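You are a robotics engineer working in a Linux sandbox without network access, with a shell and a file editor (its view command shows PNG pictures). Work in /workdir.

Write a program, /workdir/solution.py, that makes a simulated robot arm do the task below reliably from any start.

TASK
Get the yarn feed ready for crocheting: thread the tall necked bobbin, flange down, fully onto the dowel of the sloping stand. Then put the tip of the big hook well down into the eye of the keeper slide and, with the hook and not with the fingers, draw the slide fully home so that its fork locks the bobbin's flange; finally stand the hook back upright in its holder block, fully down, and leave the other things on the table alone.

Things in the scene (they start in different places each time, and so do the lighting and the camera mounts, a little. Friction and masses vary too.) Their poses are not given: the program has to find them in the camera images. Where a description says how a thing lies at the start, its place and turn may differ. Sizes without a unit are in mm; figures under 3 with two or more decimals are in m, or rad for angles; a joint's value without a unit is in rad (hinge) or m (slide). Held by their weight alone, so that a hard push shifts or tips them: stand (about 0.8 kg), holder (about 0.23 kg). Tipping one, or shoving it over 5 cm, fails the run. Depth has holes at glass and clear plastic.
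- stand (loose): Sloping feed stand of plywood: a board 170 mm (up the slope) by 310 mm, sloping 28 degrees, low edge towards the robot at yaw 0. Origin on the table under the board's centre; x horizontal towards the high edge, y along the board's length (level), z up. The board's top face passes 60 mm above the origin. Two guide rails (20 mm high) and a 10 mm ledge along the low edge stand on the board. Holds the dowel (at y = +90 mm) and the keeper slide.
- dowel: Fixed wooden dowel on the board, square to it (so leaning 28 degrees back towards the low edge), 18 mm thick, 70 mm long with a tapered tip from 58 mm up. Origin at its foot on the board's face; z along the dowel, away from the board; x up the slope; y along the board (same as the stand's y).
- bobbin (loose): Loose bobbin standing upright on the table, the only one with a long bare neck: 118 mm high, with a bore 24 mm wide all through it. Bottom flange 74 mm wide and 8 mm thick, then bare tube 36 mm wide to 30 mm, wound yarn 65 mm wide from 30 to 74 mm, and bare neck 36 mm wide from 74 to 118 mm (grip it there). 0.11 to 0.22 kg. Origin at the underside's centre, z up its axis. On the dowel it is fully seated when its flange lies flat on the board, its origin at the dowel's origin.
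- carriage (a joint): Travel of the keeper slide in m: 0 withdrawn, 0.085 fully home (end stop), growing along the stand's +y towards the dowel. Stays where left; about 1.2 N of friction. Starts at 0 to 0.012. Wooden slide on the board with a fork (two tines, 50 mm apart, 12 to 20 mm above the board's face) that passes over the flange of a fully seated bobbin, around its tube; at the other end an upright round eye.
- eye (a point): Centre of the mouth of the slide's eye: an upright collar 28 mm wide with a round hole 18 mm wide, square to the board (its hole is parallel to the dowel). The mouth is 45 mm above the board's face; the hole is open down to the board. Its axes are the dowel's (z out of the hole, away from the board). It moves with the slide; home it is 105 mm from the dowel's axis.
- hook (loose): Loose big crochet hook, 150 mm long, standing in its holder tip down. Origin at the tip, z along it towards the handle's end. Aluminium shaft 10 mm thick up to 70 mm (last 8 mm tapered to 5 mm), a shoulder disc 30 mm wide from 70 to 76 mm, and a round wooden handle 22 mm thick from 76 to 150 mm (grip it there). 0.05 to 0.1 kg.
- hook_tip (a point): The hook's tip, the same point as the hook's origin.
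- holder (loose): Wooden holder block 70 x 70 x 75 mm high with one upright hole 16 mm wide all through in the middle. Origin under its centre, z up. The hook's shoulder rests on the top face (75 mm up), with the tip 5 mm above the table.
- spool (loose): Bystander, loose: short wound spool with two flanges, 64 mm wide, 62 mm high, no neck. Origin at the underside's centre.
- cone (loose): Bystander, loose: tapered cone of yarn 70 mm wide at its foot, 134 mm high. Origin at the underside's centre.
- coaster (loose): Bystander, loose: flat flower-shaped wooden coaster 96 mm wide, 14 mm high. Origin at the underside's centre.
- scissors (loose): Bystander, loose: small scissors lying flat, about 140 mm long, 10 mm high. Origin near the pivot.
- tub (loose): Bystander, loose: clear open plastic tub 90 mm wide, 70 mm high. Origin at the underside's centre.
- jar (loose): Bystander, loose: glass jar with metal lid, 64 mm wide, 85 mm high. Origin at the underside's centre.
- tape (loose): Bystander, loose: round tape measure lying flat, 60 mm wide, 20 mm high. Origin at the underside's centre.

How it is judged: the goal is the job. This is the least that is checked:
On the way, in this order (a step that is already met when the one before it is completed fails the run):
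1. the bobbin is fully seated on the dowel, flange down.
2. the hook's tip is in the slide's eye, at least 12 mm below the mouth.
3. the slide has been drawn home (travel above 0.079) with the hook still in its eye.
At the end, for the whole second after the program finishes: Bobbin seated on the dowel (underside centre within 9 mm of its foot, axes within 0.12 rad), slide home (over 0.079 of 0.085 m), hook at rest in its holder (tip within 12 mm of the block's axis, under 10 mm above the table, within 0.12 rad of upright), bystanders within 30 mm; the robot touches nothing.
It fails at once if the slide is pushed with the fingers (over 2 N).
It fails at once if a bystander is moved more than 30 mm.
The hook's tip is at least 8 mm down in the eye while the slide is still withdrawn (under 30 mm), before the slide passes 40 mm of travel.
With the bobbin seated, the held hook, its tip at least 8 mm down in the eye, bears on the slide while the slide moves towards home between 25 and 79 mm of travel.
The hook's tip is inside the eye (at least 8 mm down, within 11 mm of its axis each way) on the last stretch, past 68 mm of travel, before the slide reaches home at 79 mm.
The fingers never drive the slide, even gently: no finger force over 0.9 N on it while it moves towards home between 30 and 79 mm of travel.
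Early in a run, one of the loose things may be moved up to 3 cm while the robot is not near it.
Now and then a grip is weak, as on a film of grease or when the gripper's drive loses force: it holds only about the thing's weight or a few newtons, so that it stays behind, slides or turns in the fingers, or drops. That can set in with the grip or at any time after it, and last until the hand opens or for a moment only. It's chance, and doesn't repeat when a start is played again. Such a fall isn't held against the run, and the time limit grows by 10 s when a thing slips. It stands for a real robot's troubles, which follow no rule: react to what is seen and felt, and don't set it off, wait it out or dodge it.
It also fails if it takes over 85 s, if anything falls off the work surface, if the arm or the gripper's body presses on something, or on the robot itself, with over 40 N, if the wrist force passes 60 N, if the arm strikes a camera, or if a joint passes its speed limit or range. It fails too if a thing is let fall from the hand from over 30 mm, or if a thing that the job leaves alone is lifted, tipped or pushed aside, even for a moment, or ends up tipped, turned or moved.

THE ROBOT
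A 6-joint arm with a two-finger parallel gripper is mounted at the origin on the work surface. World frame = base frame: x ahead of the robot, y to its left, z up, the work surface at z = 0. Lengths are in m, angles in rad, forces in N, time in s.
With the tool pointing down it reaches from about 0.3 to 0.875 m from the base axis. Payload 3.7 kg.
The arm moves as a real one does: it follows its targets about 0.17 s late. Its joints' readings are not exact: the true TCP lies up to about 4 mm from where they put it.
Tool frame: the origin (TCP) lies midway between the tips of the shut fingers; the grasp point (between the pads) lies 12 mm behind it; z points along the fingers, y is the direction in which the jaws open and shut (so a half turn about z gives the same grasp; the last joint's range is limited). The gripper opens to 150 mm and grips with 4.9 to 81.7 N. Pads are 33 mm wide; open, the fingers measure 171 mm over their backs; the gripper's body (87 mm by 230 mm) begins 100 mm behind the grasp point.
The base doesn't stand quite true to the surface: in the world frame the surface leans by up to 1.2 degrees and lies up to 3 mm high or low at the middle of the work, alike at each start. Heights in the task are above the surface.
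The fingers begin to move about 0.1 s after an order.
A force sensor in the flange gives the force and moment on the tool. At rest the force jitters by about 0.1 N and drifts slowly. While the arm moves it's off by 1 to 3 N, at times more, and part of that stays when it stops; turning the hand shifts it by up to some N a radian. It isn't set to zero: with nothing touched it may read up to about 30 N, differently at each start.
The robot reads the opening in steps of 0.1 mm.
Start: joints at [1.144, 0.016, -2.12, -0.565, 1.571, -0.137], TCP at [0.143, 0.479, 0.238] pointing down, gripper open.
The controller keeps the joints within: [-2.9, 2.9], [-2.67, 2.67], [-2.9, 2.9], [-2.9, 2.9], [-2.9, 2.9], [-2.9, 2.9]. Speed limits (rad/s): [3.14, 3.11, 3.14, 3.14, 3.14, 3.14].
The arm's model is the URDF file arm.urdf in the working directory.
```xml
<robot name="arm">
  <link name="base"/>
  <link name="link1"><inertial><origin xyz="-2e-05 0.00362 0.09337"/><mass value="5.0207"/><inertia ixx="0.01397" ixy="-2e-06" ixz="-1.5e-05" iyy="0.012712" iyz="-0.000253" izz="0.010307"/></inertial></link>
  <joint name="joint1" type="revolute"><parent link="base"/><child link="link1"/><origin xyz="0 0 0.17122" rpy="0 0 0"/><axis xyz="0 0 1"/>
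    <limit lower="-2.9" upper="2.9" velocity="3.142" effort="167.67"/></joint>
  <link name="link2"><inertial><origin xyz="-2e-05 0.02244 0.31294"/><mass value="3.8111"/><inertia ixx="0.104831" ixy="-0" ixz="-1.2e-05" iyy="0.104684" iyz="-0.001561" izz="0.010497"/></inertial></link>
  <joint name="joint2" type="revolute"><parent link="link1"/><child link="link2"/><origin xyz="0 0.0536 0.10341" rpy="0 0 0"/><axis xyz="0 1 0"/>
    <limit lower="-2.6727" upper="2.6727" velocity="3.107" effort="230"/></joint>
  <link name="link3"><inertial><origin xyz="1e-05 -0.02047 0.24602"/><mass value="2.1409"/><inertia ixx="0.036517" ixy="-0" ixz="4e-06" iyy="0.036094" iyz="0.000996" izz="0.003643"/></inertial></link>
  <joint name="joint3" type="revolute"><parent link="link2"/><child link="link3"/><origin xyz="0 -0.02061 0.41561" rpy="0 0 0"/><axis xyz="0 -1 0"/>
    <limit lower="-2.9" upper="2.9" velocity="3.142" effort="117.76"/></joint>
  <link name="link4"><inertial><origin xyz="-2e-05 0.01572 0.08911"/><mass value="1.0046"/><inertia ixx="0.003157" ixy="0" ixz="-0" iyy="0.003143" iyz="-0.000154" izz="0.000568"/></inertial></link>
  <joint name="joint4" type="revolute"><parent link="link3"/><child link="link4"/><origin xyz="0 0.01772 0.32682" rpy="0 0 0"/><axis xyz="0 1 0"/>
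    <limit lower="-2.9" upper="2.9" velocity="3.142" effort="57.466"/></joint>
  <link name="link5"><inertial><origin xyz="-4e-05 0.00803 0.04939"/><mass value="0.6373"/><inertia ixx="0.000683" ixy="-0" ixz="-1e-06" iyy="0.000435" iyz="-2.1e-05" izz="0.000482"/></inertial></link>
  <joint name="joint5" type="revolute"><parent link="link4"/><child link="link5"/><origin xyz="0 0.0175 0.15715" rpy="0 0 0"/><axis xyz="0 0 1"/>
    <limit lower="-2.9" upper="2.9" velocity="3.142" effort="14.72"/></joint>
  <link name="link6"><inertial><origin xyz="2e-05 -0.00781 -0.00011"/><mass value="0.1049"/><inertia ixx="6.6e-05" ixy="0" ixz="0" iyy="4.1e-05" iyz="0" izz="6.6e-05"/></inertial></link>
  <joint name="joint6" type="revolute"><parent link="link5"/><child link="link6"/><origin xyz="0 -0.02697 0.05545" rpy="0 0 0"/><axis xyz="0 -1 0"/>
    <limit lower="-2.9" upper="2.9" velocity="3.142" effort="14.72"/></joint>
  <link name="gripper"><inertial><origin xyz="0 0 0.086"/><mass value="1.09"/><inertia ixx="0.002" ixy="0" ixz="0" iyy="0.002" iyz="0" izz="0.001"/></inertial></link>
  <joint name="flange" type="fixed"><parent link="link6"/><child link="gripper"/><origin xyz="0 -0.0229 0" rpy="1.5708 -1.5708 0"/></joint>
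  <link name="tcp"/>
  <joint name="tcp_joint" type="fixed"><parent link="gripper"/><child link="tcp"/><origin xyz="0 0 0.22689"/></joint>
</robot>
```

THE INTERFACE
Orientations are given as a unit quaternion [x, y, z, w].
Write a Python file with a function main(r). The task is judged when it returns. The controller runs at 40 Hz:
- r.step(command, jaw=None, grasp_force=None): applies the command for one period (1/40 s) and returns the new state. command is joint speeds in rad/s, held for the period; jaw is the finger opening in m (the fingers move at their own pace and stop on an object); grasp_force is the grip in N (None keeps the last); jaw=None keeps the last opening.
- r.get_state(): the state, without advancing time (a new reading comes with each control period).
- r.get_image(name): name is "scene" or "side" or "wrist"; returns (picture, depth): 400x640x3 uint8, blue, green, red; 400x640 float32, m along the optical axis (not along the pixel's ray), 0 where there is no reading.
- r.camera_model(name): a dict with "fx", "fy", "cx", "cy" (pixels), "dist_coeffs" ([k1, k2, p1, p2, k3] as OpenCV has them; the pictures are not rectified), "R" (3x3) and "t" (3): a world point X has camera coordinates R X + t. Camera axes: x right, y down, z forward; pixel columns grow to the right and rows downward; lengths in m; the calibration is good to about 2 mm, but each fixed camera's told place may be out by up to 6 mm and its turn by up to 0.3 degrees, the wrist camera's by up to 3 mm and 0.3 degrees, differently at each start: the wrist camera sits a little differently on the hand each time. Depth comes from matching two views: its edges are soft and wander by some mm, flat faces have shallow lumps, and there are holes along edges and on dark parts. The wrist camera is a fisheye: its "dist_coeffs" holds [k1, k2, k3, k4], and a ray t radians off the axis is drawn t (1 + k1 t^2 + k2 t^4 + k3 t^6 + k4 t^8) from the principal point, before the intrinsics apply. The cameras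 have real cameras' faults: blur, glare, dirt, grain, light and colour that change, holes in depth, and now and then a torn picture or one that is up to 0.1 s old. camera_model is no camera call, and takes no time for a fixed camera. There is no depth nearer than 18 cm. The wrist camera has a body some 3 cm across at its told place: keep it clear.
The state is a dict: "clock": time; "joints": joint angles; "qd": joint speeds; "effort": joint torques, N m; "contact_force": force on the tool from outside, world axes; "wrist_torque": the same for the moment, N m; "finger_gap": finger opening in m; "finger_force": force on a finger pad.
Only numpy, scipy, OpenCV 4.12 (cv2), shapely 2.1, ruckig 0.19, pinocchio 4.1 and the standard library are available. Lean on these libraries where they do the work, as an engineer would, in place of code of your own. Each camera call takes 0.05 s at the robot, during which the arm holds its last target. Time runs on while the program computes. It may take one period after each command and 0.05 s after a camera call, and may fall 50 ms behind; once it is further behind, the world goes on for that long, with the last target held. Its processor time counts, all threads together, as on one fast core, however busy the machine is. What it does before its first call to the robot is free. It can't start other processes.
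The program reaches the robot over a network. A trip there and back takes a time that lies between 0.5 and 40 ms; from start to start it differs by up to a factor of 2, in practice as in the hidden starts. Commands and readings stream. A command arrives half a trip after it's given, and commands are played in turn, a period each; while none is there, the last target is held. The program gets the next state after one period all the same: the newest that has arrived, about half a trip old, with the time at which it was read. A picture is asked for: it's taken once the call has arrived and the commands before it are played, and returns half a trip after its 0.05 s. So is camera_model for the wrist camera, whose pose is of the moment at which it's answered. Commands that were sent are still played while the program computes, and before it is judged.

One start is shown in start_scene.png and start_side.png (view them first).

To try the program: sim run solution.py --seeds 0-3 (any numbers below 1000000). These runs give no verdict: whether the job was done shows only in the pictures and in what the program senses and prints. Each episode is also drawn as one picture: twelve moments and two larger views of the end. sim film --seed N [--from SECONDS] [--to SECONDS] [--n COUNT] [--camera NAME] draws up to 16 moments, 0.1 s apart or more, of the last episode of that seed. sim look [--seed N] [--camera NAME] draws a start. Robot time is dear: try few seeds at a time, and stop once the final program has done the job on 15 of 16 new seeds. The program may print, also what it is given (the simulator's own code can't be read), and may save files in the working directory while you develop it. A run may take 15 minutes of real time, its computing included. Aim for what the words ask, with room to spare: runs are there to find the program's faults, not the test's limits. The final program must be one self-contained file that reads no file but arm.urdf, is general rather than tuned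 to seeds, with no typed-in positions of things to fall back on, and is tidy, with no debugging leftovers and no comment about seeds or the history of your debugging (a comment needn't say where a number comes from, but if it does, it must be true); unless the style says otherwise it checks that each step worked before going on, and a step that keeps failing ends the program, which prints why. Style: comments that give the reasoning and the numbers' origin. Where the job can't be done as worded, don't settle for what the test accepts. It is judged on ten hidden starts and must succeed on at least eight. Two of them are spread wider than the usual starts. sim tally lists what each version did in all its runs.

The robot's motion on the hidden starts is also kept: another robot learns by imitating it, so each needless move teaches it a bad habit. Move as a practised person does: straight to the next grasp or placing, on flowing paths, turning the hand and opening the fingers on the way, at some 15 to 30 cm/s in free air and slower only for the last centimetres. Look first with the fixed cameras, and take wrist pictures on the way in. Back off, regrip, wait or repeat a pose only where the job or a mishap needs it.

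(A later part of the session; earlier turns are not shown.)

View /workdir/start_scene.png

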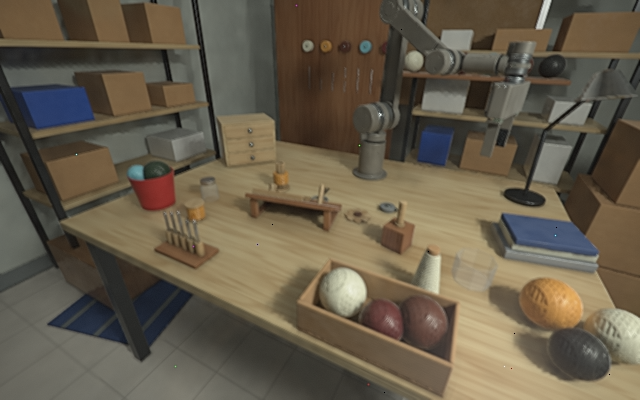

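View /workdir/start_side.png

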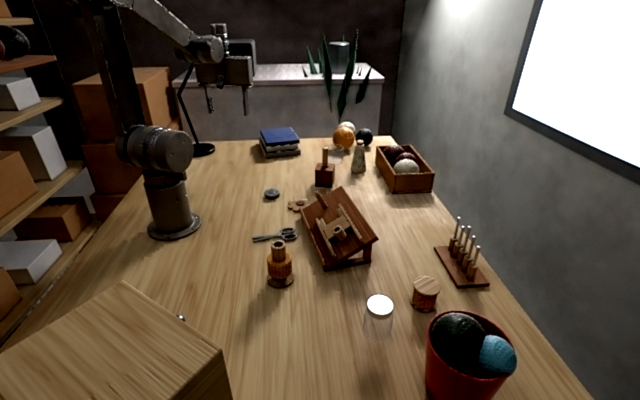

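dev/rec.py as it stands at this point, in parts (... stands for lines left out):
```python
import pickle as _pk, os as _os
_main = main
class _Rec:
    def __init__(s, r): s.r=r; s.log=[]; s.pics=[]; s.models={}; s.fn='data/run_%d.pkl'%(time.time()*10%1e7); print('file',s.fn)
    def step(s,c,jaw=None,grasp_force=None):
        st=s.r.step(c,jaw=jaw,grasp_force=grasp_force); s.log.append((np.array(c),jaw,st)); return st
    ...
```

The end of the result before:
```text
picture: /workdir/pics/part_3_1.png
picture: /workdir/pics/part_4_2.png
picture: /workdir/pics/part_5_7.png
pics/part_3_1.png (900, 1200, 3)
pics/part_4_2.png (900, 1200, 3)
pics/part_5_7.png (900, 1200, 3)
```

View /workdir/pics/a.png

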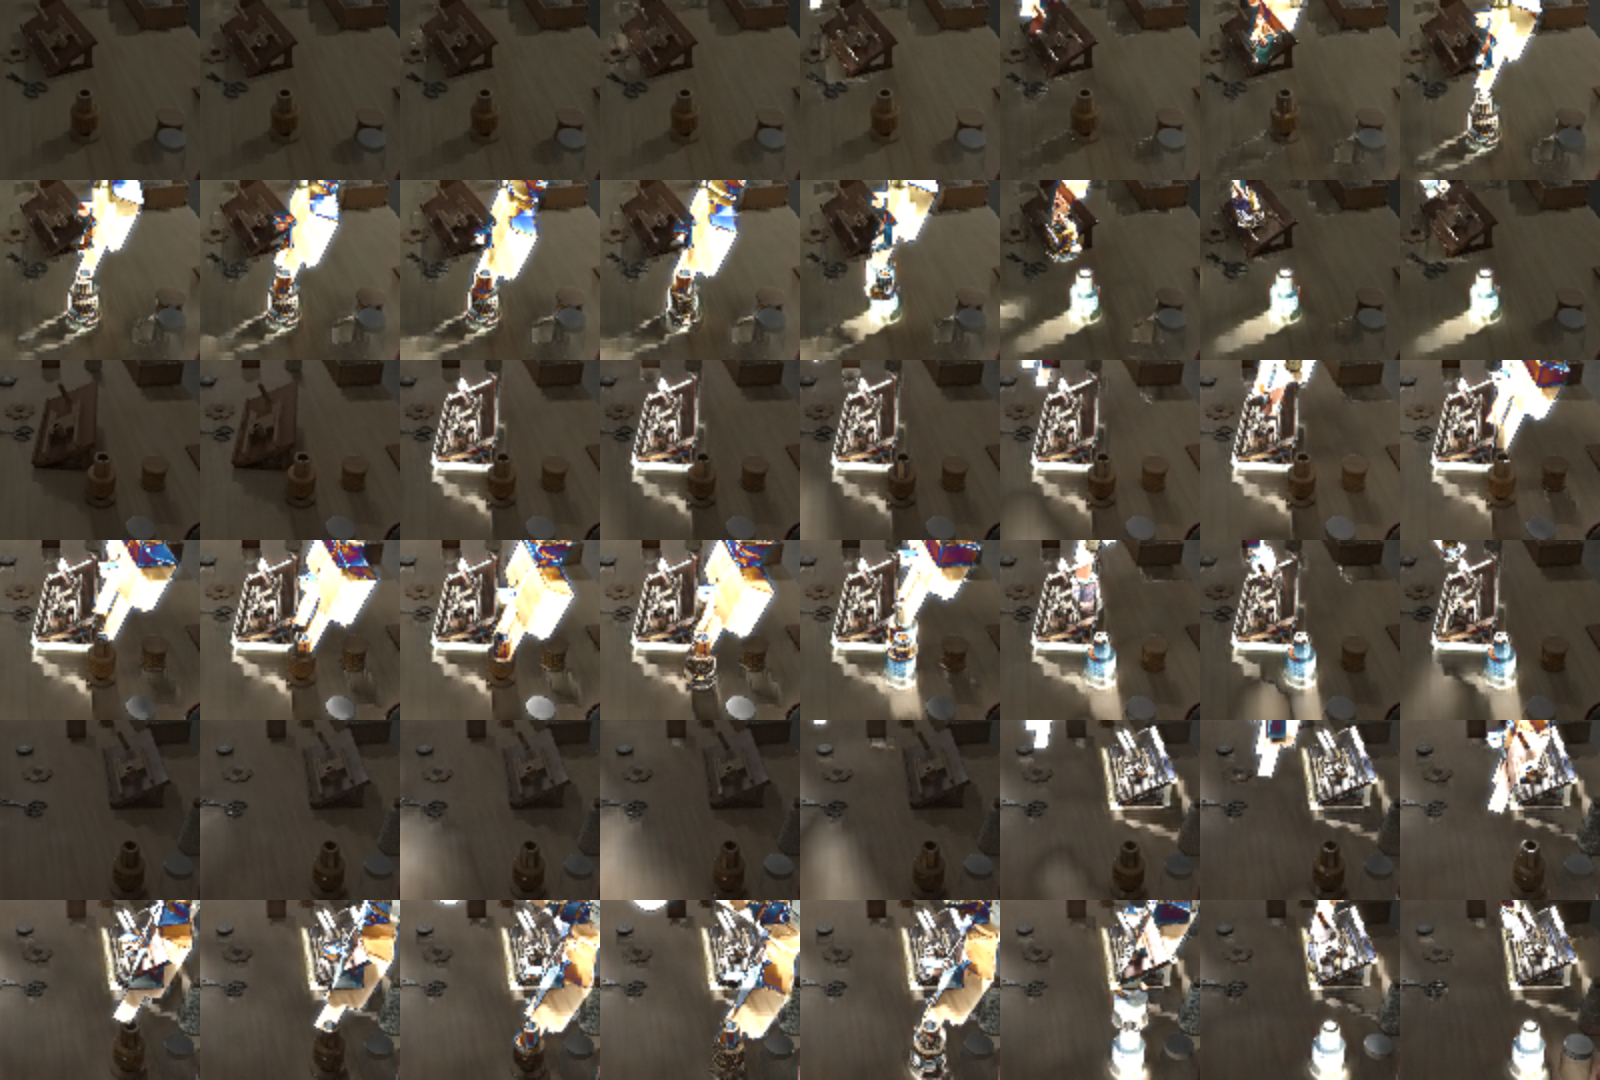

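```bash
cd /workdir; cat > dev/t4.py <<'E'
import sys; sys.path.insert(0,'.')
from solution import *
import pickle,glob
np.set_printoptions(precision=2,suppress=True,linewidth=220,legacy='1.25')
for f in sorted(glob.glob('data/run_*')):
    d=pickle.load(open(f,'rb'));log=d['log'];print(f)
    L={n:Lens(d['models'][n],n=='wrist') for n in('scene','side','wrist')}
    mount=inv(forward(log[0][2]['joints']))@L['wrist'].pose
    w=World(lambda:0)
    import io,contextlib
    with contextlib.redirect_stdout(io.StringIO()): w.survey([View(L[p[0]],p[1][1],L[p[0]].pose) for p in d['pics'][:2]])
    p=d['pics'][2];v=View(L['wrist'],p[1][1],forward(p[2]['joints'])@mount)
    try: w.see_stand(v,.042)
    except Mishap as e: print(e)
    i=d['pics'][-3][3]; S=[l[2] for l in log[i-62:i+8]]
    H=[forward(s['joints']) for s in S];way=H[-10][:3,3]-H[5][:3,3];way/=norm(way)
    lever=np.cross(H[0][:3,2]*.227+H[0][:3,:3]@[.035,0,.085],way)
    T=np.array([s['wrist_torque'] for s in S]);F=np.array([s['contact_force'] for s in S])
    print((-(T-T[:5].mean(0))@lever/(lever@lever))[::2]);print((-(F-F[:5].mean(0))@way)[::2])
E
python3 dev/t4.py
```

```text
data/run_2145402.pkl
DBG  see stand 0.47 [-10.1   4.8   5. ]
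DBG  travel 3.5
[-0.01  0.01 -0.01  0.02  0.04  0.03  0.09  0.14  0.23  1.8   1.7   1.69  1.65  1.67  1.66  1.65  1.67  1.66  1.62  1.72  1.69  1.62  1.64  1.66  1.64  1.49  1.4   1.26  1.22  2.92  3.53  3.47  3.53  3.5   3.71]
[-0.14  0.35  0.26  0.07  0.09  0.28  0.48  0.65  0.52  2.43  2.46  1.57  1.43  1.92  1.32  2.69  2.28  1.77  1.63  1.73  1.26  1.54  0.71  1.21  0.85  0.67  0.94  0.76  0.57  2.75  3.53  4.03  4.08  4.12  4.59]
data/run_2145952.pkl
DBG  see stand 0.35 [-2.6 -1.9  2.9]
DBG  travel 3.9
[-0.02  0.    0.03  0.01  0.03  0.06  0.12  0.2   1.72  1.78  1.7   1.74  1.68  1.69  1.64  1.67  1.63  1.66  1.68  1.68  1.66  1.68  1.66  1.66  1.65  1.56  1.4   1.29  2.66  3.8   3.45  3.87  4.    3.92  3.78]
[ 0.02  0.15 -0.2   0.04  0.13 -0.14  0.06  1.07  2.51  1.61  0.86  1.1   0.38  1.92  1.3   1.    0.86  0.98  2.1   1.94  1.38  1.74  1.66  1.4   1.57  1.07  1.24  1.02  1.61  3.16  2.74  3.3   3.52  3.75  3.58]
data/run_2145953.pkl
DBG  see stand 0.4 [ 1.9 31.2  1.2]
DBG  travel 7.7
[ 0.01 -0.01 -0.02  0.03  0.01 -0.01  0.07  0.08  0.14  0.42  1.77  1.65  1.66  1.65  1.6   1.63  1.65  1.57  1.68  1.6   1.61  1.67  1.67  1.6   1.58  1.48  1.36  1.25  1.21  2.99  3.91  3.69  3.67  3.58  3.59]
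[ 0.14 -0.09 -0.12 -0.42 -0.23 -0.13 -0.03  0.1  -0.39  0.44  2.78  1.93  1.83  1.04  1.9   1.57  0.96  1.12  1.87  1.41  1.88  1.93  1.48  1.62  0.65  1.09  1.66  1.31  0.63  2.65  3.58  3.54  3.67  3.43  3.67]
data/run_2145954.pkl
DBG  see stand 0.03 [0.  7.2 1.1]
the stand is not seen where it should be
[-0.01 -0.04  0.02  0.01  0.02  0.   -0.01  0.12  0.12  0.14  1.79  1.72  1.7   1.65  1.62  1.64  1.72  1.65  1.66  1.68  1.6   1.64  1.61  1.6   1.61  1.59  1.43  1.27  1.28  2.99  3.15  3.03  3.05  3.    3.08]
[-0.48 -0.01  0.29 -0.18  0.11  0.2  -0.23  0.36  0.94  0.41  1.98  2.6   2.49  1.71  1.83  1.61  2.33  2.27  1.74  1.57  1.77  1.2   2.42  2.57  1.79  1.98  1.13  1.06  0.95  3.32  3.35  3.16  3.13  3.09  3.26]
data/run_2146228.pkl
DBG  see stand 0.43 [-12.4   8.8  -3.4]
DBG  travel 12.3
[ 0.04  0.01 -0.03 -0.   -0.05 -0.    0.04  0.01  0.13  0.16  0.16  1.63  1.72  1.7   1.67  1.72  1.67  1.63  1.7   1.65  1.63  1.64  1.64  1.66  1.67  1.52  1.41  1.27  1.16  1.16  1.2   1.25  1.21  1.21  1.25]
[-0.31  0.07  0.26  0.49  0.4   0.45  0.43  0.73  0.9   1.07  0.33  2.04  2.2   2.14  2.14  2.05  2.21  2.31  2.73  1.88  2.08  2.57  1.52  1.82  2.19  1.58  1.83  1.2   1.42  0.97  1.27  0.96  1.05  1.15  1.34]
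data/run_2146237.pkl
DBG  see stand 0.45 [20.5 11.9 -1.9]
DBG  travel 2.5
[-0.02  0.03  0.02 -0.01  0.06  0.09  0.08  0.11  0.11  1.68  1.76  1.64  1.65  1.64  1.57  1.6   1.65  1.6   1.61  1.65  1.64  1.64  1.66  1.62  1.58  1.45  1.38  1.27  1.2   1.16  2.18  2.65  2.72  2.75  2.76]
[ 0.03  0.06  0.02  0.39  0.17 -0.08  0.21  0.09 -0.51  2.12  1.98  1.47  1.25  1.05  0.89  1.38  1.56  1.38  0.78  0.87  1.5   1.23  1.05  0.43 -0.11 -0.06  0.1   0.26  0.59  0.75  2.04  2.51  2.53  2.34  2.59]
```

```bash
cd /workdir; python3 - <<'E'
s=open('solution.py').read()

s=s.replace("from scipy.optimize import least_squares\n","from scipy.optimize import least_squares\nfrom scipy.spatial import cKDTree\nfrom scipy.spatial.transform import Rotation\n")
s=s.replace('''class Failure(Exception):''','''class BadGrip(Mishap):
    """The thing is still in the hand, but has to be set down and gripped afresh."""


class Failure(Exception):''')
s=s.replace('''def span(reach''','''def facing(T, direction):
    """T turned about its own z axis until its x axis comes nearest to a direction."""
    return T @ turn(z=azimuth(T[:3, :3].T @ direction))


def span(reach''')

# Thing
a=s.index("class Thing:");b=s.index("# Sampling surfaces")
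s=s[:a]+'''class Thing:
    """What is believed about one thing: its pose, and the table as seen in the same picture."""

    def __init__(self, name, shape, grasp_height=None, grasp_width=None, length=None):
        self.name, self.shape = name, shape
        self.grasp_height, self.grasp_width, self.length = grasp_height, grasp_width, length
        self.pose = self.table = None

    def standing(self):
        return self.pose[2, 2] > 0.7

    def way_out(self):
        """The direction in which the hand leaves it, or leaves with it."""
        return self.pose[:3, 2] if self.standing() else UP

    def rests_at(self, T):
        """Whether it sits at T, give or take the 3 mm of play round the dowel or in the holder."""
        d = inv(T) @ self.pose
        return norm(d[:2, 3]) < 0.007 and abs(d[2, 3]) < 0.003 and d[2, 2] > np.cos(0.07)


'''+s[b:]

# View lookups
a=s.index("    def agreement(");b=s.index("def fit_table")
s=s[:a]+'''    def pixels(self, x, y, z):
        f, half = self.lens.focal, self.lens.half
        return tuple(np.clip(w / z * f + half + 0.5, 0, 2 * half).astype(int) for w in (y, x))

    def agreement(self, shape, poses, tolerance, count):
        """Score from -1 to 1 for each pose, over the part of the surface that faces the camera.

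        A point counts for the pose if the picture has a surface there, against it if the camera
        sees through it, and not at all if it is hidden or falls on a hole.
        """
        C = (inv(self.camera) @ poses).astype("f4")
        p = C[:, :3, :3] @ shape.points[:count].T + C[:, :3, 3:]
        lean = -(p * (C[:, :3, :3] @ shape.normals[:count].T)).sum(1)
        z = np.maximum(p[:, 2], 0.01)
        front = lean > 0.2 * z
        depth = self.depth[self.pixels(p[:, 0], p[:, 1], z)]
        miss = (depth / z - 1) * lean / tolerance
        vote = np.maximum(1 - miss ** 2, np.where(miss > 0, -1, 0))
        return (vote * (front & (depth > 0))).sum(1) / np.maximum(front.sum(1), 1)

    def blind_at(self, points):
        """Which points fall on a broad hole in the depth picture."""
        return cv2.dilate(self.depth, np.ones((5, 5)))[self.pixels(*to_local(self.camera, points).T)] == 0


'''+s[b:]

s=s.replace('''

class World:''','''
    def any_pose(self, view, thing, cluster, rng):
        """The pose of a round thing that best fits a cluster of points, however it may lie."""
        middle = shift(z=-thing.length / 2)
        centre = cluster.mean(0)
        ray = centre - view.camera[:3, 3]
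        centre = centre + ray / norm(ray) * thing.grasp_width / 2  # only its near side is seen
        poses = np.tile(np.eye(4), (6000, 1, 1))
        poses[:, :3, :3] = Rotation.random(len(poses), rng).as_matrix()
        poses[:, :3, 3] = (centre + rng.normal(0, 0.005, (len(poses), 3))
                           + poses[:, :3, 2] * rng.uniform(-0.04, 0.04, (len(poses), 1)))
        poses = poses @ middle
        starts = [self.search([view], thing.shape, part, 0.01, 150)[0] for part in np.split(poses, 4)]
        # End for end it looks much the same, so that is always tried too.
        flips = [inv(middle) @ turn(x=np.pi) @ shift(z=z) @ middle for z in (0, -0.03)]
        fits = []
        for T in starts + [T @ flip for T in starts[:2] for flip in flips]:
            for spread in (0.008, 0.004):
                steps = np.tile(np.eye(4), (300, 1, 1))
                steps[:, :3, :3] = Rotation.from_rotvec(rng.normal(0, 15 * spread, (300, 3))).as_matrix()
                steps[:, :3, 3] = rng.normal(0, spread, (300, 3)) * (0.6, 0.6, 1.5)
                T, _ = self.search([view], thing.shape, T @ inv(middle) @ steps @ middle, spread, 250)
            T = self.round_part(view, cluster, thing.shape, T, [0.1, 0.1])
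            share = np.mean(abs(thing.shape.distance(to_local(T, cluster))) < 0.003)
            fits.append((view.agreement(thing.shape, T[None], 0.003, 1000)[0] * share, T))
        return max(fits, key=lambda fit: fit[0])


def clusters(points, least):
    """Groups of at least so many points that hang together on a 1 cm grid, largest first."""
    if not len(points):
        return []
    cells = tuple(((points[:, :2] - points[:, :2].min(0)) / 0.01).astype(int).T)
    grid = np.zeros([c.max() + 1 for c in cells])
    np.add.at(grid, cells, 1)
    labels = ndimage.label(grid > 1, np.ones((3, 3)))[0][cells]
    groups = [points[labels == i] for i in range(1, labels.max() + 1)]
    return sorted((g for g in groups if len(g) >= least), key=len, reverse=True)


class World:''')

s=s.replace('''    def obstacles(self, without):''','''    def rest(self):
        return self.holder.pose @ shift(z=HOOK_REST)

    def obstacles(self, without):''')
s=s.replace("self.hook.pose = self.holder.pose @ shift(z=HOOK_REST)\n\n","self.hook.pose = self.rest()\n\n")
s=s.replace('''        self.clutter = cells[counts > 2] * 0.01
''','''        # Glass and clear plastic are where both cameras get no depth; the taller of them is 85 mm.
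        grid = to_world(self.table, np.mgrid[0.2:0.9:0.01, -0.65:0.65:0.01, 0.04:0.05].reshape(3, -1).T)
        glass = grid[views[0].blind_at(grid) & views[1].blind_at(grid)]
        self.clutter = np.vstack([cells[counts > 2] * 0.01] + [glass + UP * z for z in (-0.02, 0.01, 0.04)])
        print("DBG glass", len(glass), [c.mean(0).round(2) for c in clusters(np.repeat(glass, 2, 0), 8)])
''')
s=s.replace('''    def relocate(''','''    def strays(self, points, thing):
        """Clusters of points that were not there at the start: where a dropped thing may be."""
        points = self.unexplained(points, 0.006, without=thing)
        return clusters(points[cKDTree(self.clutter).query(points, distance_upper_bound=0.012)[0] > 1], 25)

    def find(self, view, thing, hand, gap):
        """Look for a dropped thing anywhere in a wrist picture; True if it is found."""
        for see in (self.see_stand, self.see_holder):
            with suppress(Mishap):
                see(view, 0.035)
        points = view.near(hand[:3, 3], 0.45)
        table = fit_table(points, self.table)
        height = to_local(table, points)[:, 2]
        points = points[(height > 0.006) & (height < 0.2) & (norm(points[:, :2], axis=1) > 0.2)]
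        points = points[hand_distance(to_local(hand, points), gap) > 0.008]
        rng = np.random.default_rng(0)
        for cluster in self.strays(points, thing)[:6]:
            if np.ptp(cluster, axis=0).max() > 0.2:
                continue
            score, T = self.fit.any_pose(view, thing, cluster, rng)
            print("DBG  find", len(cluster), round(score, 2), T[:3, 3].round(3), T[:3, 2].round(2))
            if score > 0.2:
                thing.pose, thing.table = T, fit_table(view.near(T[:3, 3], 0.25), table)
                return True
        return False

    def relocate(''')
s=s.replace("import time\n","import time\nfrom contextlib import suppress\n")
s=s.replace("self.accept(view, self.stand, T, table, 0.25)","self.accept(view, self.stand, T, table, 0.22)")
s=s.replace('''        if score < 0.15:
            raise Mishap(f"the {thing.name} is not seen in the hand")
        return inv(hand) @ T
''','''        if score > 0.15:
            return inv(hand) @ T
        if view.agreement(thing.shape, (hand @ held)[None], 0.005, 1000)[0] < 0:
            raise Mishap(f"the {thing.name} is not seen in the hand")
        return held  # mostly too near for depth, and nothing seen speaks against the old belief
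''')

# Arm
s=s.replace('''    def force(self, samples):
        return np.mean([s["contact_force"] for s in self.history[-samples:]], 0)
''','''    def reading(self, name, samples):
        return np.mean([s[name] for s in self.history[-samples:]], 0)

    def bumped(self):
        """A jump in force well beyond the 3 N or so by which the sensor errs in motion."""
        return norm(self.reading("contact_force", 2) - self.reading("contact_force", 24)) > 7
''')
s=s.replace('''    def step(self):
        # Slow the path's clock where a joint would pass 2.2 rad/s (the limits are 3.1).
        q = solve(hand_pose(self.at(self.t + DT)), self.q, 2)
        share = min(1.0, 2.2 * DT / max(abs(q - self.q).max(), 1e-9))
        self.t += share * DT
''','''    def step(self, rate=1.0):
        # Slow the path's clock where a joint would pass 2.2 rad/s (the limits are 3.1).
        q = solve(hand_pose(self.at(self.t + rate * DT)), self.q, 2)
        share = min(1.0, 2.2 * DT / max(abs(q - self.q).max(), 1e-9))
        self.t += share * rate * DT
''')
s=s.replace('''    def fixed_views(self):''','''    def stop(self):
        """Halt if slow, as when about to touch something; otherwise brake along the path."""
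        if norm(self.at(self.t)[:3] - self.hand()[:3, 3]) < 0.02:
            self.halt()
            return
        for rate in np.linspace(1, 0, 12):
            self.step(rate)
        self.origin, self.strokes = self.at(self.t), []

    def fixed_views(self):''')

a=s.index("FAST = 0.28")
s=s[:a]+'''FAST = 0.28     # m/s in free air
BRISK = 0.16    # along a thing's axis, with nothing to hit
CAREFUL = 0.08  # while one part slides in another
LOOKING = 0.05  # during a wrist picture
FEELING = 0.02  # over the last few mm to a contact; the arm is stiff and answers late
TRIES = 5


def grasp_in(thing, lean, offset=0.0):
    """The hand in a thing's frame, leaning from its axis towards its +x side."""
    return shift(x=offset, z=thing.grasp_height) @ turn(y=lean) @ pose(DOWN) @ shift(z=PAD)


class Job:
    def __init__(self, robot):
        self.arm = Arm(robot)
        self.world = World(self.arm.pace)
        self.load = self.held = None  # the thing in the hand, and its pose in the hand's frame
        self.opening = None           # of the fingers round that thing, when not gripping it
        self.fussy = False            # whether a weak grip is reason to break off what is being done
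        self.bobbin_home = None       # a spot known to be free, for setting the bobbin down

    # ---- moving

    def clearance(self, hand, obstacles, gap, thing=None, held=None):
        """How far the hand, and the thing it holds, stay from the obstacles and the table."""
        p = to_local(hand, obstacles)
        p = p[(p * p).sum(1) < 0.25 ** 2]
        room = hand_distance(p, gap).min(initial=1)
        lowest = np.array([(x, y * (gap / 2 + 0.0105), 0) for x in (-0.0165, 0.0165) for y in (-1, 1)])
        if thing is not None:
            room = min(room, thing.shape.distance(to_local(held, p)).min(initial=1))
            lowest = np.vstack([lowest, to_world(held, thing.shape.points[:200])])
        table = (thing or self.world).table
        return min(room, to_local(table, to_world(hand, lowest))[:, 2].min())

    def room(self, hand, obstacles):
        """The clearance of the hand as it is now, open or loaded."""
        gap = self.arm.jaw if self.load is None else self.load.grasp_width
        return self.clearance(hand, obstacles, gap, self.load, self.held)

    def travel(self, goal):
        """Set off for goal along the lowest arc that keeps 3 cm from everything."""
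        arm = self.arm
        obstacles = self.world.obstacles(without=self.load)
        start, end = arm.at(np.inf), coordinates(goal)
        needed = min(0.03, self.room(goal, obstacles) - 0.003)
        lift, best = np.r_[UP, 0, 0, 0], None
        for level in min(start[2], end[2]) + np.arange(0, 0.2, 0.025):
            rise, fall = max(level - start[2], 0), max(level - end[2], 0)
            up = Stroke(lift * rise, 0.8 * FAST, arm.t)
            across = Stroke(end - start + lift * (fall - rise), FAST, arm.t + 0.35 * up.duration * (rise > 0))
            down = Stroke(-lift * fall, 0.8 * FAST, arm.t)
            down.start = max(across.end - 0.8 * down.duration, arm.t)
            strokes = [up, across, down]
            # At first the hand is still next to what it leaves: there it need only not get nearer.
            rooms = np.array([self.room(hand_pose(arm.at(t, strokes)), obstacles)
                              for t in np.linspace(arm.t, down.end, 20)])
            margin = (rooms - np.minimum(needed, np.maximum.accumulate(rooms) - 0.001)).min()
            if best is None or margin > best[0] + 0.0005:
                best = margin, strokes
            if margin >= 0:
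                break
        print("DBG travel", round(best[0], 4), round(start[2], 3), round(level, 3), round(end[2], 3))
        arm.strokes += best[1]

    def go_on(self, lead):
        """Carry on with the strokes under way, in what should be free air."""
        if self.arm.run(lead, until=self.arm.bumped):
            self.arm.halt()
            raise Mishap("the hand bumped into something")

    def withdraw(self, direction, engaged):
        """Back straight out by engaged, and run on 3 cm, into which the next move blends."""
        arm = self.arm
        start = arm.goal()
        arm.move(moved(start, (engaged + 0.03) * direction), BRISK)
        arm.run(until=lambda: (arm.at(arm.t)[:3] - start[:3, 3]) @ direction > engaged)

    def extract(self, direction):
        """Withdraw the held thing until it is free of whatever it stands in or on."""
        obstacles = self.world.obstacles(without=self.load)
        start = self.arm.goal()
        self.withdraw(direction, next((d for d in np.arange(0.005, 0.085, 0.005)
                                       if self.room(moved(start, d * direction), obstacles) > 0.009), 0.085))

    def close_in(self, aim, look):
        """Travel to a gate, taking a wrist picture over the last 3 cm and steering by it.

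        aim() gives the gate and the direction back from it as now believed; look(view, hand)
        updates the belief. The picture is taken once all motion is along that direction, so that
        a late picture errs only along it.
        """
        arm = self.arm
        gate, back = aim()
        self.travel(moved(gate, 0.03 * back))
        self.go_on(lead=0.2)
        arm.move(gate, LOOKING)
        self.go_on(lead=arm.remaining() - 0.4)
        trouble = Mishap("the aim would not settle")
        for _ in range(4):
            try:
                look(*arm.wrist_view())
            except BadGrip:
                raise
            except Mishap as mishap:  # a torn picture, perhaps
                trouble = mishap
                self.go_on(lead=-0.15)
                continue
            gate, back = aim()
            change = coordinates(gate) - arm.at(np.inf)
            print("DBG correction", (change * 1000).round(1), round(arm.remaining(), 2), "t", arm.state["clock"])
            arm.move(gate, BRISK)
            # Over a short correction the joint readings' errors stay the same; after a long one, look again.
            if norm(change[:3]) < 0.025 and norm(change[3:]) < 0.06:
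                self.go_on(lead=0.3)
                return
            self.go_on(lead=-0.25)
        raise trouble

    def press(self, goal, beyond, resisted):
        """Move to goal and feel on a little beyond it, until resisted(). Return how far short it stopped."""
        arm = self.arm
        way = goal[:3, 3] - arm.goal()[:3, 3]
        way /= norm(way)
        arm.move(moved(goal, -0.004 * way), CAREFUL)
        met = arm.run(lead=0.15, until=resisted)
        if not met:
            arm.move(moved(goal, beyond * way), FEELING)
            met = arm.run(lead=-0.1, until=resisted)
        if met:
            arm.halt()
        short = (goal[:3, 3] - arm.hand()[:3, 3]) @ way
        print("DBG press short", round(short * 1000, 1), met, "t", arm.state["clock"])
        return short

    def pushed_back(self, direction, limit):
        """A test for a force of more than limit N along direction, counted from now."""
        zero = self.arm.reading("contact_force", 10)
        return lambda: (self.arm.reading("contact_force", 2) - zero) @ direction > limit

    # ---- taking and leaving things

    def heading(self, T):
        """The side to come from for something on the table: between the arm's line and the stand's,
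        which shares out the turning of the wrist."""
        angle = (azimuth(T[:3, 3]) + azimuth(self.world.stand.pose[:3, 0])) / 2
        return np.array([np.cos(angle), np.sin(angle), 0])

    def choose_side(self, thing, held, socket):
        """The x axis with which to put a held thing into a socket, or None if the arm cannot.

        On the stand the hand leans up the slope if it can: it is then nearest to upright, and the
        slide's pull comes square onto a pad rather than twisting the hook between the pads.
        """
        obstacles = self.world.obstacles(without=thing)
        if socket[2, 2] > 0.95:
            socket = facing(socket, self.heading(socket))
        for roll in np.radians([0, 25, -25, 50, -50, 75, -75, 100, -100, 125, -125]):
            T = socket @ turn(z=roll)
            low, high = T @ inv(held), T @ shift(z=0.115) @ inv(held)
            if reachable(low) and reachable(high) and self.clearance(low, obstacles, thing.grasp_width + 0.02) > 0.008:
                return T[:3, 0]
        return None

    def plan_grasp(self, thing, sockets):
        """Choose the side to come from, the grasp and the fingers' opening.

        Square to the board, the hand would fold the arm onto its shoulder at a near stand. Gripped
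        at a lean of 20 degrees, a thing meets the board with the hand almost upright, and its lower
        end is in plain sight of the wrist camera. A fallen thing needs a steeper lean, from above.
        """
        obstacles = self.world.obstacles(without=thing)
        if thing.standing():
            side = self.heading(thing.pose) if thing.pose[2, 2] > 0.95 else UP
            rolls, leans, offsets = [0, 20, -20, 40, -40, 65, -65, 90, -90], [20, 28, 12, 36], [0]
            spares = [0.066, 0.024]  # the first lets the fingers pass a thing that is moved by 3 cm
        else:
            side, spares = UP, [0.03, 0.016]
            rolls, leans, offsets = [0, 15, -15, 30, -30, 45, -45], [55, 45, 65, 75, 90, 105], [0, 0.005, 0.009]
        grasps = [grasp_in(thing, lean, offset) for lean in np.radians(leans) for offset in offsets]
        grasps = [g for g in grasps if all(self.choose_side(thing, inv(g), s) is not None for s in sockets)]
        best = (0.001, None)
        for roll, spare, grasp in product(np.radians(rolls), spares, grasps):
            T, gap = facing(thing.pose, side) @ turn(z=roll), thing.grasp_width + spare
            hands = [moved(T @ grasp, d * thing.way_out()) for d in (0, 0.04, 0.11)]
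            room = min(self.clearance(hand, obstacles, gap) for hand in hands)
            if room > best[0] and reachable(hands[0]) and reachable(hands[-1]):
                best = room, (T[:3, 0], grasp, gap)
                if room > (0.018 if thing.standing() else 0.003):
                    break
        if best[1] is None:
            raise Failure(f"there is no way to grasp the {thing.name} where it is")
        return best[1]

    def pick(self, thing, sockets):
        arm, world = self.arm, self.world
        side, grasp, self.opening = self.plan_grasp(thing, sockets)
        arm.jaw = self.opening
        in_holder = thing is world.hook and thing.rests_at(world.rest())
        print("DBG pick", thing.name, side.round(2), np.degrees(np.arccos(-grasp[2, 2])).round(), grasp[:3, 3].round(3), self.opening, thing.pose[:3, 3].round(3))

        def hand():
            return facing(thing.pose, side) @ grasp

        def look(view, _):
            if in_holder:
                world.see_holder(view, 0.042)
                thing.pose, thing.table = world.rest(), world.holder.table
            world.see_loose(view, thing, 0.0 if in_holder else 0.042)

        # At the gate the fingertips are still 1 cm above the thing.
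        above = thing.length - thing.grasp_height + 0.028 if thing.standing() else 0.05
        self.close_in(lambda: (moved(hand(), above * thing.way_out()), thing.way_out()), look)
        arm.move(hand(), BRISK)
        self.go_on(lead=0.15)

        # A last glance with the fingers round it, for it may have been moved since the look.
        view, _ = arm.wrist_view()
        before, table = thing.pose, thing.table
        with suppress(Mishap):
            world.see_loose(view, thing, 0.035)
        thing.pose, thing.table = table @ inv(thing.table) @ thing.pose, table  # heights as seen when slow
        if norm((thing.pose - before)[:2, 3]) > 0.005:
            print("DBG moved late")
            arm.move(hand(), BRISK)
            self.go_on(lead=0.15)
        else:
            thing.pose = before
        arm.jaw = 0.0  # the fingers take longer to arrive than the lagging arm
        arm.step()
        if thing is world.bobbin:
            with suppress(Mishap):  # the stand is often in this picture, and may have been moved too
                world.see_stand(view, 0.042)
        self.grip(thing)
        self.load, self.held, self.fussy, arm.watch = thing, inv(grasp), True, self.watch_grip
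        self.extract(thing.way_out())

    def grip(self, thing):
        """Wait for a firm grip of the right width; if it stays weak, open and close again."""
        arm = self.arm
        for _ in range(3):
            arm.jaw = 0.0
            firm = arm.wait(1.0, until=lambda: arm.state["finger_force"] > 0.8 * GRIP)
            print("DBG grip", arm.state["finger_gap"], round(arm.state["finger_force"], 1), "t", arm.state["clock"])
            if abs(arm.state["finger_gap"] - thing.grasp_width) > 0.005:
                break
            if firm:
                return
            arm.jaw = self.opening
            arm.wait(1.0, until=lambda: arm.state["finger_gap"] > thing.grasp_width + 0.012)
        raise Mishap(f"the fingers got no firm grip on the {thing.name}")

    def watch_grip(self):
        arm, thing = self.arm, self.load
        if arm.state["finger_gap"] < 0.7 * thing.grasp_width:
            thing.pose = arm.hand() @ self.held
            self.load = arm.watch = None
            raise Mishap(f"the {thing.name} slipped out of the fingers")
        if self.fussy and arm.reading("finger_force", 12) < 0.3 * GRIP:
            self.fussy = False
            raise BadGrip(f"the grip on the {thing.name} has gone weak")

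    def release(self, table):
        arm, thing = self.arm, self.load
        thing.pose, thing.table = arm.hand() @ self.held, table
        self.load = arm.watch = None
        arm.jaw = self.opening
        if not arm.wait(1.5, until=lambda: arm.state["finger_gap"] > thing.grasp_width + 0.008):
            raise Failure("the fingers do not open")

    def insert(self, socket, mouth, depth, beyond, see):
        """Bring the held thing's origin down the z axis of socket(), through height mouth to depth."""
        arm, thing = self.arm, self.load
        side = self.choose_side(thing, self.held, socket())
        if side is None:
            raise BadGrip(f"the {thing.name} cannot be put in place as it is held")

        def hand(height):
            return facing(socket(), side) @ shift(z=height) @ inv(self.held)

        def look(view, seen_from):
            before = self.held
            self.held = self.world.see_held(view, thing, seen_from, before, arm.state["finger_gap"])
            # A small slip is steered out. After a large one the grip would not last, or the thing
            # swings freely and would turn back as fast as the hand turned to right it.
            slid = (inv(self.held)[2, 3] - inv(before)[2, 3]) > 0.018
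            if self.fussy and (slid or before[:3, 2] @ self.held[:3, 2] < np.cos(0.17)):
                raise BadGrip(f"the {thing.name} has shifted in the fingers")
            see(view)

        self.close_in(lambda: (hand(mouth + 0.015), socket()[:3, 2]), look)
        self.fussy = False  # from here on, were it to slip, it would slip into place
        if self.press(hand(depth), beyond, self.pushed_back(socket()[:3, 2], 4.0)) > 0.007:
            raise Mishap(f"the {thing.name} met something on its way in")

    def stand_hook(self):
        world = self.world
        self.fussy = False  # this is where it would be set down anyway
        self.insert(lambda: world.holder.pose, HOLDER_TOP, HOOK_REST, 0.003, lambda view: world.see_holder(view, 0.021))
        self.release(world.holder.table)

    def stand_bobbin(self):
        world, bobbin = self.world, self.world.bobbin
        self.fussy = False

        def see(view):
            bobbin.table = fit_table(view.near(to_world(bobbin.table, self.bobbin_home), 0.25), bobbin.table)

        self.insert(lambda: bobbin.table @ pose(p=self.bobbin_home), 0.005, 0.0, 0.004, see)
        self.release(bobbin.table)

    def leave(self, thing):
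        """Lift the open fingers clear over the top of a thing."""
        self.withdraw(thing.way_out(), thing.length - thing.grasp_height + 0.015)

    # ---- mishaps

    def lookouts(self, thing):
        """Hand poses from which to look for a thing: where it was lost, then over anything new
        in the fixed cameras' pictures. The body hides the near side, so each is a little short."""
        def over(point):
            reach = np.clip(norm(point[:2]) - 0.06, 0.36, 0.68)
            return turn(z=azimuth(point)) @ pose(DOWN, (reach, 0, 0.25))

        yield over(thing.pose[:3, 3])
        points = np.vstack(self.world.level(self.arm.fixed_views()))
        for cluster in self.world.strays(points[to_local(self.world.table, points)[:, 2] > 0.016], thing)[:3]:
            yield over(cluster.mean(0))

    def recapture(self, thing):
        """Find a thing that is not in the hand, and wait until it lies still."""
        arm, world = self.arm, self.world

        def found():
            view, hand = arm.wrist_view()
            return world.find(view, thing, hand, arm.state["finger_gap"])

        arm.jaw = self.opening
        arm.wait(0.2)
        self.withdraw(thing.way_out(), 0.01)
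        lookouts = self.lookouts(thing)
        for _ in range(20):
            self.go_on(lead=-0.2)
            if found():
                before = thing.pose
                arm.wait(0.3)
                with suppress(Mishap):
                    world.see_loose(arm.wrist_view()[0], thing, 0.007)
                    if norm((thing.pose - before)[:3, 3]) < 0.003:
                        return
            elif (lookout := next(lookouts, None)) is not None:
                self.travel(lookout)
            else:
                break
        raise Failure(f"the {thing.name} is not to be found at rest")

    def recover(self, thing, regrip):
        """Get back to a state from which a step can start: thing held in the clear, or seen at rest."""
        self.fussy = False
        self.arm.stop()
        if self.load is None:
            self.recapture(thing)
            return
        axis = (self.arm.goal() @ self.held)[:3, 2]
        if self.room(self.arm.goal(), self.world.obstacles(without=thing)) < 0.025:
            self.extract(axis if axis[2] > 0.7 else UP)
        if regrip:
            (self.stand_bobbin if thing is self.world.bobbin else self.stand_hook)()
            self.leave(thing)

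    def persist(self, step, thing):
        mishap = None
        for attempt in range(TRIES):
            try:
                if mishap:
                    self.recover(thing, regrip=isinstance(mishap, BadGrip) or attempt > 2)
                return step()
            except Mishap as error:
                mishap = error
                print(f"At {self.arm.state['clock']:.1f} s {mishap}.")
        raise Failure(f"{step.__name__} went wrong {TRIES} times; last, {mishap}")

    # ---- the three steps

    def thread_bobbin(self):
        world, bobbin = self.world, self.world.bobbin
        if self.load is None:
            if bobbin.rests_at(world.seat()):
                return
            self.pick(bobbin, [world.seat()])
        self.insert(world.seat, DOWEL_TOP, 0.0, 0.003, lambda view: world.see_stand(view, 0.042))
        self.release(world.stand.table)
        view, _ = self.arm.wrist_view()
        self.leave(bobbin)
        world.see_loose(view, bobbin, 0.007)
        print("DBG seated", ((inv(world.seat()) @ bobbin.pose)[:3, 2:] * 1000).round(1).T.tolist())
        if not bobbin.rests_at(world.seat()):
            raise Mishap("the bobbin is not seated")

    def draw_slide(self):
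        arm, world, hook = self.arm, self.world, self.world.hook
        if self.load is None:
            self.pick(hook, [world.eye(), world.holder.pose])
        depth = 0.026  # over twice the depth asked for, and 19 mm short of the board
        self.insert(world.eye, EYE_TOP, EYE_TOP - depth, None, lambda view: world.see_stand(view, 0.028))
        along = world.stand.pose[:3, 1]

        # The pull is read from the wrist's moment, whose long lever makes it far steadier than the
        # force. Measured, the slide takes 1.7 N at speed and the stand begins to slip near 3 N.
        lever = np.cross((arm.goal() @ self.held)[:3, 3] - to_world(arm.goal(), -UP * TOOL_LENGTH), along)
        zero = arm.reading("wrist_torque", 4)
        for slack, limit in ((EYE_PLAY, 2.3), (EYE_PLAY, 3.0), (2 * EYE_PLAY, 4.5)):
            def resisted():
                return (zero - arm.reading("wrist_torque", 2)) @ lever / (lever @ lever) > limit

            self.press(moved(arm.goal(), along * (STROKE - world.travel + slack)), 0.005, resisted)
            view, hand = arm.wrist_view()
            arm.move(moved(arm.goal(), -along * EYE_PLAY), CAREFUL)  # off the eye's wall, not to drag on it
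            self.held = world.see_held(view, hook, hand, self.held, arm.state["finger_gap"])
            world.see_stand(view, 0.007)
            if world.travel > STROKE - 0.004:
                return
        raise BadGrip("the slide does not come home")

    def stow_hook(self):
        arm, world, hook = self.arm, self.world, self.world.hook
        if self.load is None:
            if hook.rests_at(world.rest()):
                return
            self.pick(hook, [world.holder.pose])
        elif self.room(arm.goal(), world.obstacles(without=hook)) < 0.009:
            self.extract(world.eye()[:3, 2])
        self.stand_hook()
        self.leave(hook)
        view, _ = arm.wrist_view()
        world.see_holder(view, 0.007)
        world.see_loose(view, hook, 0.007)
        print("DBG stowed", ((inv(world.rest()) @ hook.pose)[:3, 2:] * 1000).round(1).T.tolist())
        if not hook.rests_at(world.rest()):
            raise Mishap("the hook is not down in its holder")

    def run(self):
        world = self.world
        for attempt in range(TRIES):
            try:
                world.survey(self.arm.fixed_views())
                break
            except Mishap as mishap:
                if attempt == TRIES - 1:
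                    raise Failure(str(mishap))
        self.bobbin_home = to_local(world.table, world.bobbin.pose[:3, 3])
        self.persist(self.thread_bobbin, world.bobbin)
        self.persist(self.draw_slide, world.hook)
        self.persist(self.stow_hook, world.hook)
        self.arm.run(lead=-0.15)


def main(r):
    job = Job(r)
    try:
        job.run()
        print("Done: bobbin seated, slide home, hook back in its holder.")
    except Failure as failure:
        job.arm.watch = None
        job.arm.stop()
        print(f"Stopped: {failure}.")
'''
s=s.replace("from contextlib import suppress\n","from contextlib import suppress\nfrom itertools import product\n")
s=s.replace("GRIP = 40.0 ","TOOL_LENGTH = 0.227                # flange to TCP, from the URDF\nGRIP = 40.0 ")
s=s.replace('''        self.end = start + self.profile.duration
''','''        self.duration = self.profile.duration

    @property
    def end(self):
        return self.start + self.duration
''').replace("0), self.profile.duration))","0), self.duration))")
s=s.replace('''        """Move to goal and feel on a little beyond it, until resisted(). Return how far short it stopped."""''','''        """Move to goal, and feel on for a contact up to beyond (0 if none is expected), stopping
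        as soon as resisted(). Returns how far short of goal the hand stopped."""''')
s=s.replace('''        arm.move(moved(goal, -0.004 * way), CAREFUL)
        met = arm.run(lead=0.15, until=resisted)
        if not met:
            arm.move(moved(goal, beyond * way), FEELING)
            met = arm.run(lead=-0.1, until=resisted)
        if met:
            arm.halt()
''','''        met = False
        if beyond:
            arm.move(moved(goal, -0.004 * way), CAREFUL)
            met = arm.run(lead=0.15, until=resisted)
        if not met:
            arm.move(moved(goal, beyond * way), FEELING if beyond else CAREFUL)
            met = arm.run(lead=-0.1, until=resisted)
        if met:
            arm.halt()
''').replace("EYE_TOP - depth, None,","EYE_TOP - depth, 0.0,")
open('solution.py','w').write(s)
E
sed -i "s/'data\/run_%d.pkl'%(time.time()\*10%1e7)/'data\/run_%d.pkl'%(time.time()*1e4%1e10)/" dev/rec.py; mkdir -p old; mv data/run_* old/; dev/go.sh 5-6 2>&1 | cut -c1-150
```

```text
seed 5: ran (23.95 s, 0.25 s of it while the program computed)
  peaks (forces smoothed over 0.04 s; joint_speed as a share of its limit): {'wrist_N': 12.22, 'joint_speed': 0.22}
  printed:
    file data/run_2150617213.pkl
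    DBG survey stand 0.54
    DBG survey bobbin [0.53, 0.54, 0.77]
    DBG survey holder [0.18, 0.2, 0.84]
    DBG glass 77 [array([0.58, 0.5 , 0.04]), array([ 0.55, -0.45,  0.05])]
    DBG pick bobbin [ 0.95  0.33 -0.02] 20.0 [-0.004  0.     0.089] 0.10200000000000001 [0.412 0.423 0.002]
    DBG travel 0.0205 0.238 0.167 0.167
    DBG  see bobbin 0.45 [-2.  -1.8 -5.8]
    DBG correction [-0.3 -1.3 -5.8 -3.9 12.2  0. ] 0.4 t 2.2333
    DBG  see bobbin 0.42 [ 19.1 -13.4  -0. ]
    DBG moved late
    DBG  see stand 0.0 [-46.8 -46.8  -4.5]
    DBG grip 0.0358 40.2 t 3.9083
    At 3.9 s the grip on the bobbin has gone weak.
    DBG travel 0.001 0.125 0.125 0.135
    DBG  held bobbin 0.46 [-0.9  0.1  0.3] [ 0.3 -0.2]
    DBG correction [ 0.3  0.4 -0.2 -1.3 -6.2 -0.6] 0.42 t 5.0833
    DBG press short 0.3 True t 6.0583
    DBG pick bobbin [ 0.95  0.33 -0.02] 20.0 [-0.004  0.     0.089] 0.10200000000000001 [ 0.414  0.424 -0.003]
    DBG travel 0.0034 0.148 0.148 0.162
    DBG  see bobbin 0.46 [-0.4  0.2 -0.8]
    DBG correction [ 1.1  0.2 -0.7  0.3 10.9  0.7] 0.4 t 7.4583
    DBG  see bobbin 0.48 [-0.2 -0.5  0.3]
    DBG  see stand 0.0 [-47.  -46.4  -2.7]
    DBG grip 0.0358 40.2 t 8.7083
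    At 8.7 s the grip on the bobbin has gone weak.
    DBG travel 0.001 0.126 0.126 0.135
    DBG  held bobbin 0.44 [-1.4 -0.1 -0.1] [ 0.5 -0.1]
    DBG correction [ 0.5  0.5  0.1  0.9 -8.5 -0.3] 0.42 t 9.7333
    DBG press short 0.3 True t 10.7083
    DBG pick bobbin [ 0.95  0.33 -0.02] 20.0 [-0.004  0.     0.089] 0.10200000000000001 [ 0.414  0.423 -0.003]
    DBG travel 0.0034 0.149 0.149 0.162
    DBG  see bobbin 0.46 [-0.5 -0.3 -1. ]
    DBG correction [ 0.8  0.1 -1.  -2.6  9.5  0.1] 0.42 t 12.0917
    DBG  see bobbin 0.46 [0.1 0.1 0.6]
    DBG  see stand 0.0 [-46.9 -46.7  -4. ]
    DBG grip 0.0358 40.2 t 13.3667
    At 13.4 s the grip on the bobbin has gone weak.
    DBG travel 0.001 0.125 0.125 0.135
    DBG  held bobbin 0.46 [-1.1  0.4  0.2] [ 0.5 -0.4]
    DBG correction [  0.3   0.3   0.3  -3.3 -10.1  -1.1] 0.42 t 14.3667
    DBG press short 0.4 True t 15.3167
    DBG pick bobbin [ 0.95  0.33 -0.02] 20.0 [-0.004  0.     0.089] 0.10200000000000001 [ 0.413  0.423 -0.003]
    DBG travel 0.0035 0.149 0.149 0.162
    DBG  see bobbin 0.44 [ 0.4 -0.6 -0.9]
    DBG correction [ 1.4 -0.3 -0.9 -1.9  7.6  0.1] 0.42 t 16.6917
    DBG  see bobbin 0.48 [-0.2  0.6  0.3]
    DBG  see stand 0.0 [-46.9 -46.8  -4.3]
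    DBG grip 0.0358 40.2 t 17.9667
    At 18.0 s the grip on the bobbin has gone weak.
    DBG travel 0.001 0.126 0.126 0.135
    DBG  held bobbin 0.47 [-1.4  0.3 -0.1] [ 0.6 -0.3]
    DBG correction [  0.4   0.2   0.2  -0.8 -11.   -0.7] 0.42 t 18.9917
    DBG press short 0.2 True t 19.9667
    DBG pick bobbin [ 0.95  0.33 -0.02] 20.0 [-0.004  0.     0.089] 0.10200000000000001 [ 0.414  0.423 -0.003]
    DBG travel 0.0036 0.149 0.149 0.162
    DBG  see bobbin 0.45 [-0.2 -0.5 -0.7]
    DBG correction [ 0.9 -0.1 -0.7 -2.7  7.9 -0. ] 0.4 t 21.3667
    DBG  see bobbin 0.47 [-0.3  0.2  0.5]
    DBG  see stand 0.0 [-46.8 -46.6  -3.6]
    DBG grip 0.0358 40.2 t 22.625
    At 22.6 s the grip on the bobbin has gone weak.
    Stopped: thread_bobbin went wrong 5 times; last, the grip on the bobbin has gone weak.
seed 6: ran (20.72 s, 0.48 s of it while the program computed)
  peaks (forces smoothed over 0.04 s; joint_speed as a share of its limit): {'wrist_N': 11.61, 'joint_speed': 0.27}
  printed:
    file data/run_2150617256.pkl
    DBG survey stand 0.52
    DBG survey bobbin [0.5, 0.51, 0.77]
    DBG survey holder [0.18, 0.21, 0.8]
    DBG glass 5 []
    DBG pick bobbin [ 0.96 -0.28 -0.01] 20.0 [-0.004  0.     0.089] 0.10200000000000001 [ 0.448 -0.236  0.005]
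    DBG travel 0.0159 0.238 0.17 0.17
    DBG  see bobbin 0.45 [-8.1 -1.5 -0.1]
    DBG correction [-5.6 -2.2 -0.1  5.2 18.1 -0.1] 0.4 t 3.9917
    DBG  see bobbin 0.47 [-17.6  -9.9  -0.2]
    DBG moved late
    DBG  see stand 0.28 [-13.5   6.2  -1.6]
    DBG  travel 12.9
    DBG grip 0.0367 40.1 t 5.65
    At 5.7 s the grip on the bobbin has gone weak.
    DBG travel 0.001 0.135 0.135 0.144
    At 6.3 s the bobbin slipped out of the fingers.
    DBG  see stand 0.39 [-0.2 -0.3  0.7]
    DBG  travel 11.6
    DBG  see holder 0.38 [-14.6   0.2   3.1]
    DBG  find 1199 0.44 [ 0.421 -0.246  0.006] [ 0.03 -0.    1.  ]
    DBG  see bobbin 0.45 [-0.3  0.1  0. ]
    DBG pick bobbin [ 0.96 -0.29 -0.03] 20.0 [-0.004  0.     0.089] 0.10200000000000001 [ 0.421 -0.246  0.006]
    DBG travel 0.023 0.167 0.167 0.17
    DBG  see bobbin 0.43 [ 0.2 -0.4 -0.1]
    DBG correction [-0.  -0.1 -0.1 -2.1 -1.5 -0.3] 0.42 t 8.6417
    DBG  see bobbin 0.47 [ 0.2 -0.4  0.1]
    DBG  see stand 0.25 [ 0.2 -0.4  0.1]
    DBG  travel 12.7
    DBG grip 0.0358 40.2 t 9.9167
    At 9.9 s the grip on the bobbin has gone weak.
    DBG travel 0.001 0.135 0.135 0.144
    DBG  held bobbin 0.46 [-0.8  0.3 -0.5] [ 0.3 -0.5]
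    DBG correction [ 0.5  0.4  0.6 -9.5 -2.2 -1.5] 0.42 t 11.1167
    DBG press short -0.1 True t 12.0917
    DBG pick bobbin [ 0.96 -0.26 -0.02] 20.0 [-0.004  0.     0.089] 0.10200000000000001 [ 0.448 -0.236  0.005]
    DBG travel 0.0034 0.158 0.158 0.17
    DBG  see bobbin 0.45 [-0.4  0.5 -0.5]
    DBG correction [ 0.9 -0.2 -0.5  4.9  9.9  0.3] 0.42 t 13.4667
    DBG  see bobbin 0.46 [ 0.2 -0.6  0.2]
    DBG  see stand 0.28 [ 0.  -0.3  0. ]
    DBG  travel 13.0
    DBG grip 0.0358 40.2 t 14.7417
    At 14.8 s the grip on the bobbin has gone weak.
    DBG travel 0.001 0.134 0.134 0.144
    DBG  held bobbin 0.47 [-0.5 -0.3 -0.4] [ 0.2 -0.2]
    DBG correction [ 0.4  0.5  0.4 -4.  -1.5 -0.6] 0.42 t 15.7667
    DBG press short -0.2 True t 16.7417
    DBG pick bobbin [ 0.96 -0.26 -0.02] 20.0 [-0.004  0.     0.089] 0.10200000000000001 [ 0.448 -0.236  0.005]
    DBG travel 0.0031 0.158 0.158 0.17
    DBG  see bobbin 0.46 [-0.2  0.9 -0.8]
    DBG correction [ 0.6  0.1 -0.8  5.9  5.7  0.7] 0.42 t 18.125
    DBG  see bobbin 0.47 [ 0.  -1.   0.5]
    DBG  see stand 0.28 [-0.1  0.1 -0. ]
    DBG  travel 13.9
    DBG grip 0.0358 40.2 t 19.4
    At 19.4 s the grip on the bobbin has gone weak.
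    Stopped: thread_bobbin went wrong 5 times; last, the grip on the bobbin has gone weak.
seed 5 drawn, picture: /workdir/pics/film_15_5.png
seed 6 drawn, picture: /workdir/pics/film_15_6.png
2 run
```

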